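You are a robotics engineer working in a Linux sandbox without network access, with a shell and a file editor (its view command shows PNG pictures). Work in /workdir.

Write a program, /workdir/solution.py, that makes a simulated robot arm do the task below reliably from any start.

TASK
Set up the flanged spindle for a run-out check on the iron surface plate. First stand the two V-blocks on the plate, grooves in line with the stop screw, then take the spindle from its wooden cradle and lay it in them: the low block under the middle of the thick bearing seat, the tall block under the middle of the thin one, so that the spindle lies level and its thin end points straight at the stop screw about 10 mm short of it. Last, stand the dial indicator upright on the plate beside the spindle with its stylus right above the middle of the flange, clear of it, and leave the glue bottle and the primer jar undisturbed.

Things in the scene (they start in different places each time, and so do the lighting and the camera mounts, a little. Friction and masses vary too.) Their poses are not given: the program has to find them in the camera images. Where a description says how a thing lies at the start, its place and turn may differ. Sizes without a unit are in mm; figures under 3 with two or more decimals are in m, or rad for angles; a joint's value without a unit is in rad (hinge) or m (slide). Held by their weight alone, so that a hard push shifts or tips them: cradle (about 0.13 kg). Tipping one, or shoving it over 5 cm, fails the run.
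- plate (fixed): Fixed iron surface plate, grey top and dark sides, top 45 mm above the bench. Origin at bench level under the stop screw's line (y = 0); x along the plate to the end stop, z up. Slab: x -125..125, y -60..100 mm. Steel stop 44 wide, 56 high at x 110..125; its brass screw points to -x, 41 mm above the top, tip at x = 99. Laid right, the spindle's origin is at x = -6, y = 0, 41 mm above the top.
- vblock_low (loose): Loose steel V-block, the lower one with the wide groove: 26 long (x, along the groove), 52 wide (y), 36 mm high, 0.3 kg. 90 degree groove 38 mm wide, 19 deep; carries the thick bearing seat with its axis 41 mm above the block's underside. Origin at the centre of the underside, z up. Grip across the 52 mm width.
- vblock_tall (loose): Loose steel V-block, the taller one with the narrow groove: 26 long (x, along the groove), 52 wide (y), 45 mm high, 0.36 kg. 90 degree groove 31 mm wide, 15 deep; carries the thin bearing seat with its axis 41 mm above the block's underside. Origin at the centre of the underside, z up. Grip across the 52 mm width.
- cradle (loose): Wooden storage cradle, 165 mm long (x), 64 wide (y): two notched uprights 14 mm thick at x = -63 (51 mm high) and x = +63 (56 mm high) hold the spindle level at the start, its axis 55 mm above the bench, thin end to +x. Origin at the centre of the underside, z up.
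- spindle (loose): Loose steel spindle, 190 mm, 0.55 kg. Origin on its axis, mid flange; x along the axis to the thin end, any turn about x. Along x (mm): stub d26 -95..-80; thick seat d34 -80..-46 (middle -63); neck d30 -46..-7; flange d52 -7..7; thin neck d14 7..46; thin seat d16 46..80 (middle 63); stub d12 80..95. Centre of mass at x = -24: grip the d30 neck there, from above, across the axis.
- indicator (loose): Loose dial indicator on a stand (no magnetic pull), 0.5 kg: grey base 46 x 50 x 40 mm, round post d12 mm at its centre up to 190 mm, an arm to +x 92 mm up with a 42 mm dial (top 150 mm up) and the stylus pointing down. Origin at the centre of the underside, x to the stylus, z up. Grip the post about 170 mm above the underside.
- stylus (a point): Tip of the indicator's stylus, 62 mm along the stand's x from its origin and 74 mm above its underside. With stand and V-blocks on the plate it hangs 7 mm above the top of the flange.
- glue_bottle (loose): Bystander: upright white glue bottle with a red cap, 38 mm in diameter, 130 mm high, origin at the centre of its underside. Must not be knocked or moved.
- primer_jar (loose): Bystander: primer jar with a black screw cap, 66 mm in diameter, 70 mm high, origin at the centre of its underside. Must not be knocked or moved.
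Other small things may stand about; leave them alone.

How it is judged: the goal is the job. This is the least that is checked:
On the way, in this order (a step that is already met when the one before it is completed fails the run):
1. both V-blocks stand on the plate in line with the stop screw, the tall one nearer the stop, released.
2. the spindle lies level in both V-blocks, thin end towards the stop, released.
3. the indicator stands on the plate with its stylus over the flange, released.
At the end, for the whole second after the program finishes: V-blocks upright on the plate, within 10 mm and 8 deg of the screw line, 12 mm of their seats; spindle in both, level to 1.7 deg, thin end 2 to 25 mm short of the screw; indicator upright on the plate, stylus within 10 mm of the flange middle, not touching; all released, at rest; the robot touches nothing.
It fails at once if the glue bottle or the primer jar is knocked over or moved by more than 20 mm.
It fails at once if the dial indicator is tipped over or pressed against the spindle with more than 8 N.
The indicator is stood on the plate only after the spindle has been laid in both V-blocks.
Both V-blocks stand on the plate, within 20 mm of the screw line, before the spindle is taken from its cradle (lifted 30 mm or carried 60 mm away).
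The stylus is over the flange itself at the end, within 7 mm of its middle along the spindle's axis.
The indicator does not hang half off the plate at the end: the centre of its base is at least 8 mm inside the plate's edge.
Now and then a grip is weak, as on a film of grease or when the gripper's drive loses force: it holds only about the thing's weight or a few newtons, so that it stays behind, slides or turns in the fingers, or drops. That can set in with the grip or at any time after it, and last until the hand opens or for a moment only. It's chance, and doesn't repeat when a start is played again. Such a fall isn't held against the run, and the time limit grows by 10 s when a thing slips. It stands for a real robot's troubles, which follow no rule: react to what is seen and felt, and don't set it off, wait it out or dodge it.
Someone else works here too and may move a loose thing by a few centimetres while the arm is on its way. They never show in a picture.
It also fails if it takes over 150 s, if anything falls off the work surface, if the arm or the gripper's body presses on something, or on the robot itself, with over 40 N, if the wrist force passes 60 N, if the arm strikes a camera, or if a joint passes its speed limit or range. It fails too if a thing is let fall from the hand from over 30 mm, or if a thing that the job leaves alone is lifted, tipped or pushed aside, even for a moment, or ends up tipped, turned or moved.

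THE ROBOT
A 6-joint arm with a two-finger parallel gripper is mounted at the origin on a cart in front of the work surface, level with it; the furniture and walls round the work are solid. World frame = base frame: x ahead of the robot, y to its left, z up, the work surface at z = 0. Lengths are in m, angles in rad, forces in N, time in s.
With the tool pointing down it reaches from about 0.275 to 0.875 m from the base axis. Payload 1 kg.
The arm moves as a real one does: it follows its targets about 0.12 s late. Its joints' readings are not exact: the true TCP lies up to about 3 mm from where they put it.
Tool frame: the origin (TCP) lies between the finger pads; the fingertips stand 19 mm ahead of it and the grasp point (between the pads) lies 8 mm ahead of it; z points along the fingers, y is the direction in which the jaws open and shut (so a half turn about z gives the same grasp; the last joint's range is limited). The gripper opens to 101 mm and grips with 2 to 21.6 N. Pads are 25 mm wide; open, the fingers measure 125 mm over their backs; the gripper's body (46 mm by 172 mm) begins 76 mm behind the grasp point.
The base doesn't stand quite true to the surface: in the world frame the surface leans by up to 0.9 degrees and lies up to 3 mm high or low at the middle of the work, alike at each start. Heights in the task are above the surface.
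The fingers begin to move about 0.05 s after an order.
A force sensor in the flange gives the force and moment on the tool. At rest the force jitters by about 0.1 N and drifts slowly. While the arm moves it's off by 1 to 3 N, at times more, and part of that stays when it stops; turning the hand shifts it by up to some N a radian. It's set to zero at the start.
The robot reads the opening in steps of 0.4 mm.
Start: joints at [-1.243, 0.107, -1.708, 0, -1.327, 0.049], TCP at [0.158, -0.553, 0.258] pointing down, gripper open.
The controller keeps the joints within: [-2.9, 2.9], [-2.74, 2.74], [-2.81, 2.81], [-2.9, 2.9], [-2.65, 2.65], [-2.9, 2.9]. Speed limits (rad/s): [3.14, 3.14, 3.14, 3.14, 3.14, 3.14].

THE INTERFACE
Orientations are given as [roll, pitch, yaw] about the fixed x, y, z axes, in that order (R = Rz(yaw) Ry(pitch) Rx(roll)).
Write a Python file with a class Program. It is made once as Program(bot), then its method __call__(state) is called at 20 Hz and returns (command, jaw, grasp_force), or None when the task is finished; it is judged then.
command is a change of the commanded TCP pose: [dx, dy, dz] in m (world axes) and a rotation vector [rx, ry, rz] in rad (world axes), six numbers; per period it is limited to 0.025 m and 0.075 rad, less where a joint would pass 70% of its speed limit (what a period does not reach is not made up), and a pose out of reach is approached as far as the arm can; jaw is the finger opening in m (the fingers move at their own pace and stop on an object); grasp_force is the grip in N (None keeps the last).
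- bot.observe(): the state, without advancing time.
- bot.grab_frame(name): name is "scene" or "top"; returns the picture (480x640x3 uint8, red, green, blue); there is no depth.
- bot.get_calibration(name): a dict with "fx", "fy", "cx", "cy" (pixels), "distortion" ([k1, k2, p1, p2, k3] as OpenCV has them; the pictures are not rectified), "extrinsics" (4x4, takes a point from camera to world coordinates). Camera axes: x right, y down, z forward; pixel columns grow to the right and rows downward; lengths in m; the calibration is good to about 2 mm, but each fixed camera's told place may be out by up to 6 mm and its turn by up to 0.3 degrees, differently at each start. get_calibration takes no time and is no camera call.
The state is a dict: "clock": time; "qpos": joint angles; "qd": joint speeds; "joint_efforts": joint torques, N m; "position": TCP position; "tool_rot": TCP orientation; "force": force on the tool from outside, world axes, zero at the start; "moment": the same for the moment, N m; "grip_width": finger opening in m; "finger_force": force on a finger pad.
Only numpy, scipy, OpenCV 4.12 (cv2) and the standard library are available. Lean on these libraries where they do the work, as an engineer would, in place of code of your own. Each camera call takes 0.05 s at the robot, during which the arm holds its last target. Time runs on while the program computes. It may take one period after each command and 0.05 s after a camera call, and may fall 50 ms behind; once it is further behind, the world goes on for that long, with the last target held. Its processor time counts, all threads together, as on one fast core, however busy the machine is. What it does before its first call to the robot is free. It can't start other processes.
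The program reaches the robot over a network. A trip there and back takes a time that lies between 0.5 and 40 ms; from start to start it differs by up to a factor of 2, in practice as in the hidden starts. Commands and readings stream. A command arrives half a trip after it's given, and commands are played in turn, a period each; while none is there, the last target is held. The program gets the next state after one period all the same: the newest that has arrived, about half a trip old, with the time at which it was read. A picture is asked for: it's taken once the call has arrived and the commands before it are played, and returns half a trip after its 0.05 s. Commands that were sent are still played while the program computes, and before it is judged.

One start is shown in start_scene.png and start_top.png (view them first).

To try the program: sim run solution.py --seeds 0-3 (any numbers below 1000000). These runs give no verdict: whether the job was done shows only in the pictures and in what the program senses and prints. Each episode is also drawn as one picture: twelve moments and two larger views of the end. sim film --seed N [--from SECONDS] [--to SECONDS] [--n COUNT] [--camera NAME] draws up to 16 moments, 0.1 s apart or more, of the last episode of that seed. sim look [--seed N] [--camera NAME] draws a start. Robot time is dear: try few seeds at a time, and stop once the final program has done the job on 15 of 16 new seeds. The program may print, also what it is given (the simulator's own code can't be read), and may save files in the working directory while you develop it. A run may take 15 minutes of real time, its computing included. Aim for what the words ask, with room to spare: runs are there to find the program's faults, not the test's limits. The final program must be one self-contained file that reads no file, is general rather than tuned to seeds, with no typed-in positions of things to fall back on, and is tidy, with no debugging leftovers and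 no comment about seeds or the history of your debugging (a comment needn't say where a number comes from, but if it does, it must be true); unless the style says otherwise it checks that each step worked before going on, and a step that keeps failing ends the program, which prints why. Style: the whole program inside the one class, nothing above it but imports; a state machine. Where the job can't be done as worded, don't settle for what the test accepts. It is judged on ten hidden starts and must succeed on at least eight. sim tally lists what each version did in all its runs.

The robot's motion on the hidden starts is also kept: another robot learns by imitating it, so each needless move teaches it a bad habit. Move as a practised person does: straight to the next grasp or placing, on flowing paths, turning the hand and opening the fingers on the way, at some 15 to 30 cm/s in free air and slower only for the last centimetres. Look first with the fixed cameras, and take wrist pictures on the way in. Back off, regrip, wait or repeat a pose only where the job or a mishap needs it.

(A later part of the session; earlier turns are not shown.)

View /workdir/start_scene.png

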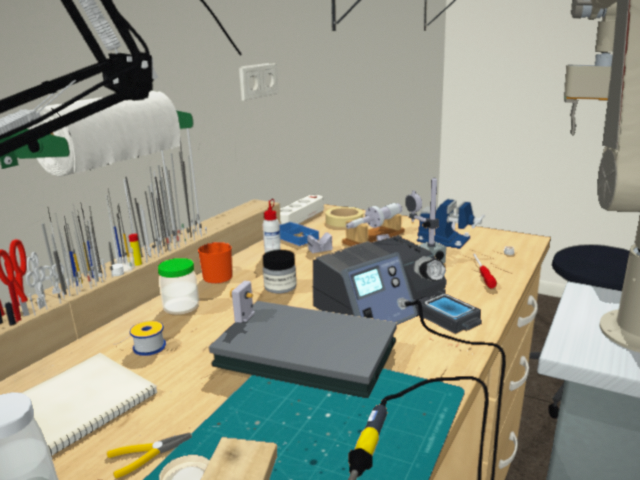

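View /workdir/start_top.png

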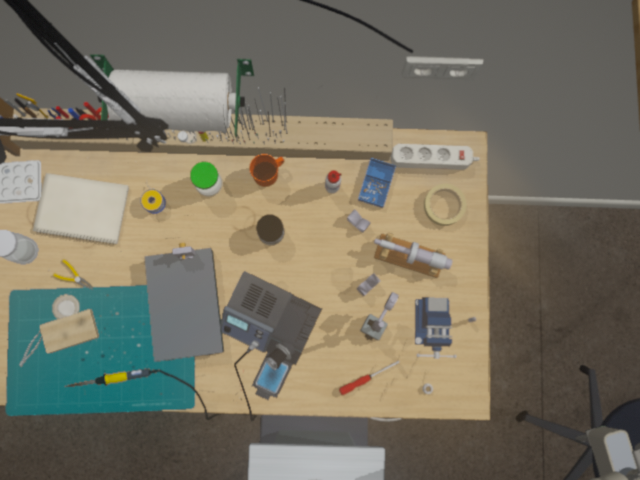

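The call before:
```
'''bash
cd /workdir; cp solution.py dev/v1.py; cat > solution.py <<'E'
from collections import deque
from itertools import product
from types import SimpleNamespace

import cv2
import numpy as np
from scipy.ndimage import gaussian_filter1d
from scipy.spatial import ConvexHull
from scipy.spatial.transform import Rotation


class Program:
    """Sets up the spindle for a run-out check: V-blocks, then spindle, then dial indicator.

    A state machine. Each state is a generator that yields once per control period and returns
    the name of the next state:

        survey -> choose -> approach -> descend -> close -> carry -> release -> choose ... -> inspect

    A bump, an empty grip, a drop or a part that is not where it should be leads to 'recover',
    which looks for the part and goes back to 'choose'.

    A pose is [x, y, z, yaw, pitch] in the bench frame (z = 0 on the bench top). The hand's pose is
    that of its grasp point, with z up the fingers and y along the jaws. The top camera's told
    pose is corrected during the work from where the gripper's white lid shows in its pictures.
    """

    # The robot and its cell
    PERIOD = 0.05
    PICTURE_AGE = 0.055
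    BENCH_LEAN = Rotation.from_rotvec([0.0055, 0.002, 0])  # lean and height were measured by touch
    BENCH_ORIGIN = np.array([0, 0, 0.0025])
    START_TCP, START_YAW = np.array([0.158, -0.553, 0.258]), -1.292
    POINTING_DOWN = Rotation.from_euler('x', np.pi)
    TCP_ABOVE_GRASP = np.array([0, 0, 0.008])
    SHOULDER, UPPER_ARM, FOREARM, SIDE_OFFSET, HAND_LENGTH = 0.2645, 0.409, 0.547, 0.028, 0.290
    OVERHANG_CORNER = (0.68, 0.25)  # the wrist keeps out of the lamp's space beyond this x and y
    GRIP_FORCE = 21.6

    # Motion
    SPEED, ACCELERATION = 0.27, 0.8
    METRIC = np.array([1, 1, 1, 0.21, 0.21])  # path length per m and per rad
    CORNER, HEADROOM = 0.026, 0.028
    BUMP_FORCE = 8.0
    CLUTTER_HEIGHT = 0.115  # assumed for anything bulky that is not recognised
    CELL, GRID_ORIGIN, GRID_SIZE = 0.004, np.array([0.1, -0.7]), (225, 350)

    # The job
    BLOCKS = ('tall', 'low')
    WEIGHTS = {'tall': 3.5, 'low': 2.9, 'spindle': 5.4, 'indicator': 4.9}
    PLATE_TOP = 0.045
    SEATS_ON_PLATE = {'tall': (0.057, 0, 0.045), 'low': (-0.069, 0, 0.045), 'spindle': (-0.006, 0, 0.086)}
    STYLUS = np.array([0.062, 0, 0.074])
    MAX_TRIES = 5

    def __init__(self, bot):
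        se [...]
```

```text
0 [ 13 304  17  41  22] pl 0.83 sp 0.82 in 0.79 ja 0.82 bo 0.69 lo 0.80 ta 0.79 -0.28 0.63 [7.  0.7] [0.78 0.  ] tilt -0.00 z 28 o 82 cl 38 | tilt  0.45 z 25 o 70 cl 16 False 6
1 [  6 315  17  57  24] pl 0.80 sp 0.84 in 0.78 ja 0.79 bo 0.66 lo 0.78 ta 0.75  0.22 0.61 [ 0.8 -1.5] [0.79 0.02] tilt -0.00 z 28 o 82 cl 12 | tilt  0.00 z 31 o 70 cl 15 False 6
2 [  5 277  14  69  23] pl 0.82 sp 0.84 in 0.78 ja 0.78 bo 0.64 lo 0.79 ta 0.73 -0.23 0.72 [4.  5.5] [0.77 0.05] tilt -0.25 z 26 o 44 cl 26 | tilt  0.25 z 20 o 56 cl 17 False 6
3 [  6 297  14  34  22] pl 0.81 sp 0.81 in 0.77 ja 0.82 bo 0.68 lo 0.77 ta 0.73  0.03 0.75 [-3.4  1.1] [0.76 0.01] tilt -0.25 z 28 o 82 cl 16 | tilt -0.00 z 25 o 82 cl 42 False 6
4 [  5 315  15  47  25] pl 0.82 sp 0.78 in 0.76 ja 0.84 bo 0.63 lo 0.75 ta 0.70 -0.24 0.98 [-2.6 -1.8] [0.77 0.06] tilt -0.45 z 28 o 82 cl 12 | tilt -0.00 z 25 o 82 cl 54 False 6
5 [  6 275  20  47  25] pl 0.67 sp 0.72 in 0.66 ja 0.80 bo 0.56 lo 0.61 ta 0.58 -0.13 0.99 [-3.3 -0.9] [ 0.79 -0.  ] tilt -0.00 z 26 o 44 cl 26 | tilt -0.00 z 25 o 82 cl 29 False 6
6 [  6 270  13  39  20] pl 0.80 sp 0.82 in 0.71 ja 0.84 bo 0.70 lo 0.73 ta 0.64 -0.08 0.79 [-3.5 -1.2] [0.8  0.03] tilt -0.00 z 28 o 82 cl 26 | tilt  0.62 z 25 o 70 cl 14 False 6
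7 [  3 280  16  36  23] pl 0.83 sp 0.83 in 0.79 ja 0.84 bo 0.66 lo 0.75 ta 0.69 -0.16 0.87 [3.4 2.9] [0.8  0.02] tilt -0.00 z 28 o 70 cl 12 | tilt -0.00 z 25 o 82 cl 46 False 6
8 [  6 306  15  24  24] pl 0.64 sp 0.77 in 0.67 ja 0.82 bo 0.56 lo 0.70 ta 0.68  0.14 0.92 [-2.4 -2.2] [0.79 0.05] tilt -0.00 z 28 o 82 cl 32 | tilt -0.00 z 25 o 82 cl 23 False 6
9 [  5 269  15  42  21] pl 0.78 sp 0.78 in 0.79 ja 0.81 bo 0.68 lo 0.78 ta 0.72  0.13 1.00 [7.2 2.3] [ 0.8  -0.03] tilt -0.45 z 28 o 82 cl 11 | tilt  0.00 z 25 o 70 cl 16 False 6
10 [  5 271  15  30  24] pl 0.82 sp 0.89 in 0.82 ja 0.83 bo 0.73 lo 0.85 ta 0.85 -0.21 0.71 [ 1.5 -1. ] [0.79 0.01] tilt -0.00 z 28 o 82 cl 28 | tilt  0.00 z 25 o 82 cl 18 False 6
11 [  4 289  15  23  21] pl 0.82 sp 0.82 in 0.79 ja 0.82 bo 0.67 lo 0.82 ta 0.77 -0.27 0.62 [-4.2 -0.8] [0.76 0.01] tilt -0.00 z 28 o 82 cl 42 | tilt -0.00 z 25 o 82 cl 31 False 6
12 [  5 288  18  59  26] pl 0.85 sp 0.84 in 0.78 ja 0.84 bo 0.65 lo 0.80 ta 0.72 -0.19 0.83 [ 4.3 -1.4] [0.77 0.03] tilt -0.62 z 28 o 70 cl  4 | tilt  0.25 z 25 o 82 cl 23 False 6
13 [  6 298  14  30  20] pl 0.82 sp 0.91 in 0.82 ja 0.82 bo 0.73 lo 0.85 ta 0.82 -0.14 0.67 [ 5.9 -0.4] [0.78 0.04] tilt -0.00 z 28 o 82 cl 20 | tilt -0.00 z 25 o 82 cl 38 False 6
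14 [  5 285  15  29  21] pl 0.79 sp 0.84 in 0.72 ja 0.79 bo 0.69 lo 0.81 ta 0.76  0.17 0.61 [-0.4 -0.9] [0.77 0.08] tilt -0.00 z 28 o 82 cl 41 | tilt -0.00 z 25 o 82 cl 20 False 6
15 [  5 292  14  36  22] pl 0.83 sp 0.83 in 0.69 ja 0.84 bo 0.72 lo 0.80 ta 0.73 -0.26 1.00 [3.7 1.1] [0.81 0.03] tilt  0.25 z 28 o 82 cl 14 | tilt -0.00 z 25 o 82 cl 38 False 6
16 [  5 249  13  32  22] pl 0.80 sp 0.74 in 0.75 ja 0.83 bo 0.64 lo 0.73 ta 0.66 -0.10 0.90 [-5.1  5.2] [0.77 0.01] tilt  0.00 z 28 o 82 cl 44 | tilt -0.00 z 25 o 82 cl 16 False 6
17 [  6 277  14  41  21] pl 0.78 sp 0.87 in 0.81 ja 0.82 bo 0.67 lo 0.86 ta 0.78 -0.09 0.79 [-6.5 -2.3] [0.8  0.03] tilt -0.00 z 28 o 82 cl 23 | tilt  0.45 z 25 o 82 cl  8 False 6
18 [  7 294  16  44  23] pl 0.84 sp 0.83 in 0.79 ja 0.81 bo 0.68 lo 0.82 ta 0.74 -0.24 0.61 [4.4 0.7] [ 0.77 -0.  ] tilt  0.25 z 28 o 70 cl 11 | tilt -0.00 z 25 o 82 cl 21 False 6
19 [  5 282  15  35  23] pl 0.83 sp 0.84 in 0.75 ja 0.84 bo 0.66 lo 0.76 ta 0.58 -0.25 0.55 [ 4.5 -0.1] [0.81 0.03] tilt  0.25 z 28 o 82 cl 16 | tilt  0.00 z 25 o 70 cl 21 False 6
20 [  4 278  16  36  23] pl 0.79 sp 0.76 in 0.82 ja 0.72 bo 0.71 lo 0.84 ta 0.85 -0.00 0.46 [-0.7 -1.5] [ 0.8 -0. ] tilt -0.00 z 28 o 82 cl 14 | tilt  0.00 z 25 o 82 cl 22 False 6
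21 [  7 281  15  44  22] pl 0.77 sp 0.75 in 0.55 ja 0.74 bo 0.56 lo 0.63 ta 0.53 -0.24 0.20 [ 5.3 -3.5] [ 0.86 -0.33] NONE | tilt -0.00 z 25 o 82 cl 22 False 6
22 [  6 270  15  31  24] pl 0.75 sp 0.83 in 0.78 ja 0.85 bo 0.60 lo 0.74 ta 0.69  0.06 0.93 [2.7 4.1] [0.8  0.06] tilt  0.00 z 28 o 82 cl 32 | tilt -0.25 z 25 o 82 cl 23 False 6
23 [  7 275  18  52  25] pl 0.81 sp 0.85 in 0.81 ja 0.82 bo 0.69 lo 0.83 ta 0.81 -0.23 0.19 [2.6 2.7] [0.81 0.04] tilt -0.45 z 28 o 82 cl 17 | tilt  0.00 z 25 o 82 cl 34 False 6
24 [  5 286  17  32  26] pl 0.83 sp 0.81 in 0.70 ja 0.81 bo 0.63 lo 0.76 ta 0.56 -0.01 0.81 [-1.9 -1.8] [0.8  0.05] tilt  0.00 z 28 o 82 cl 26 | tilt -0.25 z 25 o 82 cl 20 False 6
25 [  5 264  14  45  24] pl 0.48 sp 0.74 in 0.86 ja 0.82 bo 0.68 lo 0.86 ta 0.86 -0.08 0.66 [1.2 1.9] [0.79 0.02] tilt -0.25 z 26 o 44 cl 16 | tilt -0.00 z 25 o 82 cl 51 False 6
26 [  6 279  15  41  24] pl 0.77 sp 0.85 in 0.82 ja 0.87 bo 0.67 lo 0.84 ta 0.81  0.09 0.95 [-3.7  3.2] [ 0.79 -0.  ] tilt  0.25 z 28 o 82 cl 11 | tilt -0.00 z 25 o 82 cl 16 False 6
27 [  5 272  14  31  22] pl 0.82 sp 0.85 in 0.79 ja 0.82 bo 0.65 lo 0.79 ta 0.77 -0.11 0.67 [-1.7  4.8] [0.79 0.04] tilt -0.00 z 28 o 82 cl 17 | tilt -0.00 z 25 o 82 cl 20 False 6
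28 [  5 303  15  64  23] pl 0.83 sp 0.80 in 0.80 ja 0.82 bo 0.66 lo 0.81 ta 0.77 -0.26 0.77 [1.8 2.2] [0.78 0.05] tilt -0.25 z 28 o 82 cl 11 | tilt -0.00 z 20 o 56 cl 22 False 6
29 [  6 304  17  42  26] pl 0.84 sp 0.84 in 0.76 ja 0.79 bo 0.66 lo 0.83 ta 0.77 -0.14 0.71 [-1.  -3.9] [0.79 0.01] tilt  0.25 z 28 o 70 cl 14 | tilt -0.00 z 25 o 82 cl 26 False 6
30 [  5 297  15  32  23] pl 0.82 sp 0.84 in 0.74 ja 0.76 bo 0.66 lo 0.77 ta 0.75  0.03 0.80 [-6.7  0.3] [0.75 0.04] tilt -0.00 z 28 o 82 cl 38 | tilt -0.00 z 25 o 82 cl 25 False 6
31 [  5 274  15  53  22] pl 0.72 sp 0.72 in 0.70 ja 0.80 bo 0.61 lo 0.68 ta 0.60 -0.03 1.05 [ 5.7 -1.7] [0.77 0.06] tilt -0.25 z 26 o 44 cl 16 | tilt -0.00 z 25 o 82 cl 35 False 6
32 [  5 284  14  26  24] pl 0.84 sp 0.79 in 0.75 ja 0.86 bo 0.66 lo 0.73 ta 0.67 -0.11 1.07 [ 7.  -4.4] [0.77 0.08] tilt -0.00 z 28 o 82 cl 28 | tilt -0.00 z 25 o 82 cl 29 False 6
33 [  8 293  15  55  23] pl 0.84 sp 0.84 in 0.80 ja 0.82 bo 0.69 lo 0.82 ta 0.76 -0.15 0.85 [ 5.7 -1.4] [0.78 0.02] tilt -0.00 z 28 o 82 cl 20 | tilt -0.00 z 20 o 56 cl 50 False 6
34 [  5 302  15  29  23] pl 0.81 sp 0.85 in 0.77 ja 0.83 bo 0.76 lo 0.81 ta 0.79  0.06 1.04 [-6.7 -0. ] [0.78 0.01] tilt  0.00 z 28 o 82 cl 41 | tilt -0.00 z 25 o 82 cl 25 False 6
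35 [  6 272  14  65  22] pl 0.78 sp 0.76 in 0.81 ja 0.81 bo 0.74 lo 0.82 ta 0.78  0.22 1.01 [ 4.  -4.8] [0.78 0.05] tilt -0.00 z 26 o 44 cl 52 | tilt  0.25 z 25 o 70 cl  4 False 6
36 [  5 280  15  39  23] pl 0.82 sp 0.84 in 0.72 ja 0.84 bo 0.76 lo 0.84 ta 0.77 -0.07 0.96 [-2.8  1.4] [0.77 0.01] tilt  0.00 z 28 o 82 cl 26 | tilt -0.00 z 20 o 56 cl 30 False 6
37 [  6 289  15  31  21] pl 0.80 sp 0.84 in 0.76 ja 0.83 bo 0.67 lo 0.79 ta 0.75  0.09 0.87 [ 2.5 -0.3] [0.76 0.02] tilt -0.00 z 28 o 82 cl 34 | tilt  0.00 z 25 o 70 cl 14 False 6
38 [  4 285  14  30  21] pl 0.79 sp 0.86 in 0.81 ja 0.83 bo 0.75 lo 0.83 ta 0.78  0.05 0.97 [ 7.  -2.9] [0.78 0.07] tilt -0.25 z 28 o 82 cl 26 | tilt -0.00 z 25 o 82 cl 31 False 6
39 [  5 282  16  42  23] pl 0.80 sp 0.82 in 0.76 ja 0.82 bo 0.68 lo 0.79 ta 0.75 -0.12 0.75 [-1.8 -1.9] [0.77 0.05] tilt  0.00 z 28 o 82 cl 55 | tilt -0.00 z 25 o 82 cl 12 False 6
40 [  5 309  17  29  21] pl 0.83 sp 0.90 in 0.74 ja 0.83 bo 0.65 lo 0.86 ta 0.82 -0.25 1.02 [-10.1   2. ] [0.78 0.02] tilt -0.00 z 28 o 82 cl 26 | tilt -0.00 z 25 o 82 cl 22 False 6
41 [  4 268  14  30  22] pl 0.81 sp 0.82 in 0.79 ja 0.70 bo 0.42 lo 0.80 ta 0.56  0.16 0.56 [-0.4 -4.7] [0.79 0.06] tilt -0.00 z 28 o 82 cl 17 | tilt -0.00 z 25 o 82 cl 21 False 5
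42 [  4 272  15  58  21] pl 0.79 sp 0.87 in 0.79 ja 0.82 bo 0.77 lo 0.80 ta 0.70  0.09 0.95 [-1.1 -1.1] [0.77 0.  ] tilt -0.00 z 28 o 70 cl  8 | tilt -0.25 z 31 o 70 cl 14 False 6
43 [  4 255  14  29  22] pl 0.64 sp 0.74 in 0.70 ja 0.85 bo 0.62 lo 0.68 ta 0.65  0.17 1.04 [-0.8 -1. ] [0.77 0.05] tilt  0.25 z 28 o 82 cl 29 | tilt -0.00 z 25 o 82 cl 41 False 6
44 [  4 271  16  47  21] pl 0.79 sp 0.82 in 0.78 ja 0.78 bo 0.68 lo 0.79 ta 0.78  0.23 0.48 [ 2.3 -1.4] [0.8  0.02] tilt  0.00 z 28 o 82 cl 47 | tilt  0.25 z 25 o 70 cl 11 False 6
45 [  4 257  17  54  23] pl 0.78 sp 0.83 in 0.77 ja 0.81 bo 0.67 lo 0.82 ta 0.78  0.15 0.67 [-1.   4.1] [0.8  0.01] tilt -0.00 z 28 o 70 cl  9 | tilt  0.00 z 25 o 82 cl 14 False 6
46 [  4 308  15  58  24] pl 0.80 sp 0.83 in 0.76 ja 0.68 bo 0.69 lo 0.81 ta 0.76  0.05 1.20 [0.7 4.8] [0.77 0.03] tilt  0.25 z 26 o 44 cl 24 | tilt -0.00 z 25 o 82 cl 42 False 6
47 [  4 297  15  65  23] pl 0.81 sp 0.84 in 0.79 ja 0.84 bo 0.68 lo 0.83 ta 0.77 -0.23 0.75 [ 3.9 -3.1] [0.77 0.  ] tilt -0.00 z 26 o 44 cl 22 | tilt -0.25 z 25 o 82 cl 28 False 6
48 [  4 269  16  44  25] pl 0.81 sp 0.80 in 0.72 ja 0.81 bo 0.64 lo 0.77 ta 0.69  0.08 0.83 [-0.3  0.7] [0.79 0.02] tilt -0.00 z 26 o 44 cl 25 | tilt -0.00 z 25 o 82 cl 23 False 6
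49 [  5 286  15  45  24] pl 0.81 sp 0.77 in 0.77 ja 0.85 bo 0.74 lo 0.85 ta 0.78  0.04 0.82 [-0.7  2.4] [0.76 0.  ] tilt  0.00 z 28 o 70 cl 16 | tilt -0.00 z 20 o 56 cl 23 False 6
50 [  4 290  16  33  23] pl 0.81 sp 0.81 in 0.67 ja 0.74 bo 0.69 lo 0.78 ta 0.74  0.23 0.70 [-7.   0.7] [0.79 0.05] tilt -0.00 z 28 o 82 cl 20 | tilt -0.00 z 25 o 82 cl 32 False 6
51 [  4 275  15  49  22] pl 0.73 sp 0.75 in 0.75 ja 0.82 bo 0.63 lo 0.73 ta 0.70 -0.16 0.94 [ 3.3 -0.5] [0.78 0.03] tilt -0.45 z 28 o 70 cl  9 | tilt  0.00 z 25 o 82 cl 26 False 6
52 [  6 263  15  60  23] pl 0.83 sp 0.86 in 0.81 ja 0.81 bo 0.72 lo 0.84 ta 0.83 -0.29 0.20 [0.4 2.5] [0.79 0.04] tilt -0.45 z 28 o 82 cl 21 | tilt  0.00 z 25 o 70 cl 11 False 6
53 [  4 274  16  55  25] pl 0.80 sp 0.85 in 0.79 ja 0.81 bo 0.66 lo 0.79 ta 0.79  0.22 0.81 [-6.7  3.4] [0.8  0.02] tilt -0.25 z 26 o 44 cl 17 | tilt -0.00 z 25 o 82 cl 52 False 6
54 [  5 274  14  48  21] pl 0.81 sp 0.84 in 0.69 ja 0.84 bo 0.70 lo 0.75 ta 0.68  0.03 0.96 [ 4.8 -0.2] [0.79 0.01] tilt -0.25 z 26 o 56 cl 24 | tilt -0.00 z 25 o 82 cl 26 False 6
55 [  3 279  16  46  22] pl 0.81 sp 0.77 in 0.76 ja 0.83 bo 0.63 lo 0.73 ta 0.71 -0.16 0.98 [-6.2 -1.8] [ 0.79 -0.01] tilt  0.00 z 26 o 44 cl 32 | tilt -0.00 z 25 o 82 cl 14 False 6
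56 [  4 291  14  42  22] pl 0.77 sp 0.83 in 0.79 ja 0.80 bo 0.69 lo 0.82 ta 0.77  0.10 0.47 [-2.4  1. ] [0.77 0.03] tilt -0.00 z 28 o 82 cl 69 | tilt -0.00 z 31 o 82 cl  9 False 6
57 [  4 278  15  49  23] pl 0.83 sp 0.84 in 0.75 ja 0.80 bo 0.65 lo 0.79 ta 0.75 -0.10 0.87 [6.9 0.6] [0.78 0.02] tilt  0.25 z 28 o 82 cl 18 | tilt  0.00 z 25 o 70 cl 13 False 6
58 [  4 263  17  34  27] pl 0.56 sp 0.88 in 0.85 ja 0.80 bo 0.75 lo 0.87 ta 0.85 -0.17 0.66 [ 1.6 -0.1] [0.76 0.04] tilt -0.25 z 28 o 82 cl 26 | tilt -0.00 z 25 o 82 cl 42 False 6
59 [  5 282  16  34  21] pl 0.81 sp 0.84 in 0.70 ja 0.82 bo 0.70 lo 0.79 ta 0.73 -0.08 0.69 [-2.5  1.8] [0.77 0.02] tilt -0.00 z 28 o 82 cl 24 | tilt -0.00 z 25 o 70 cl 16 False 6
```

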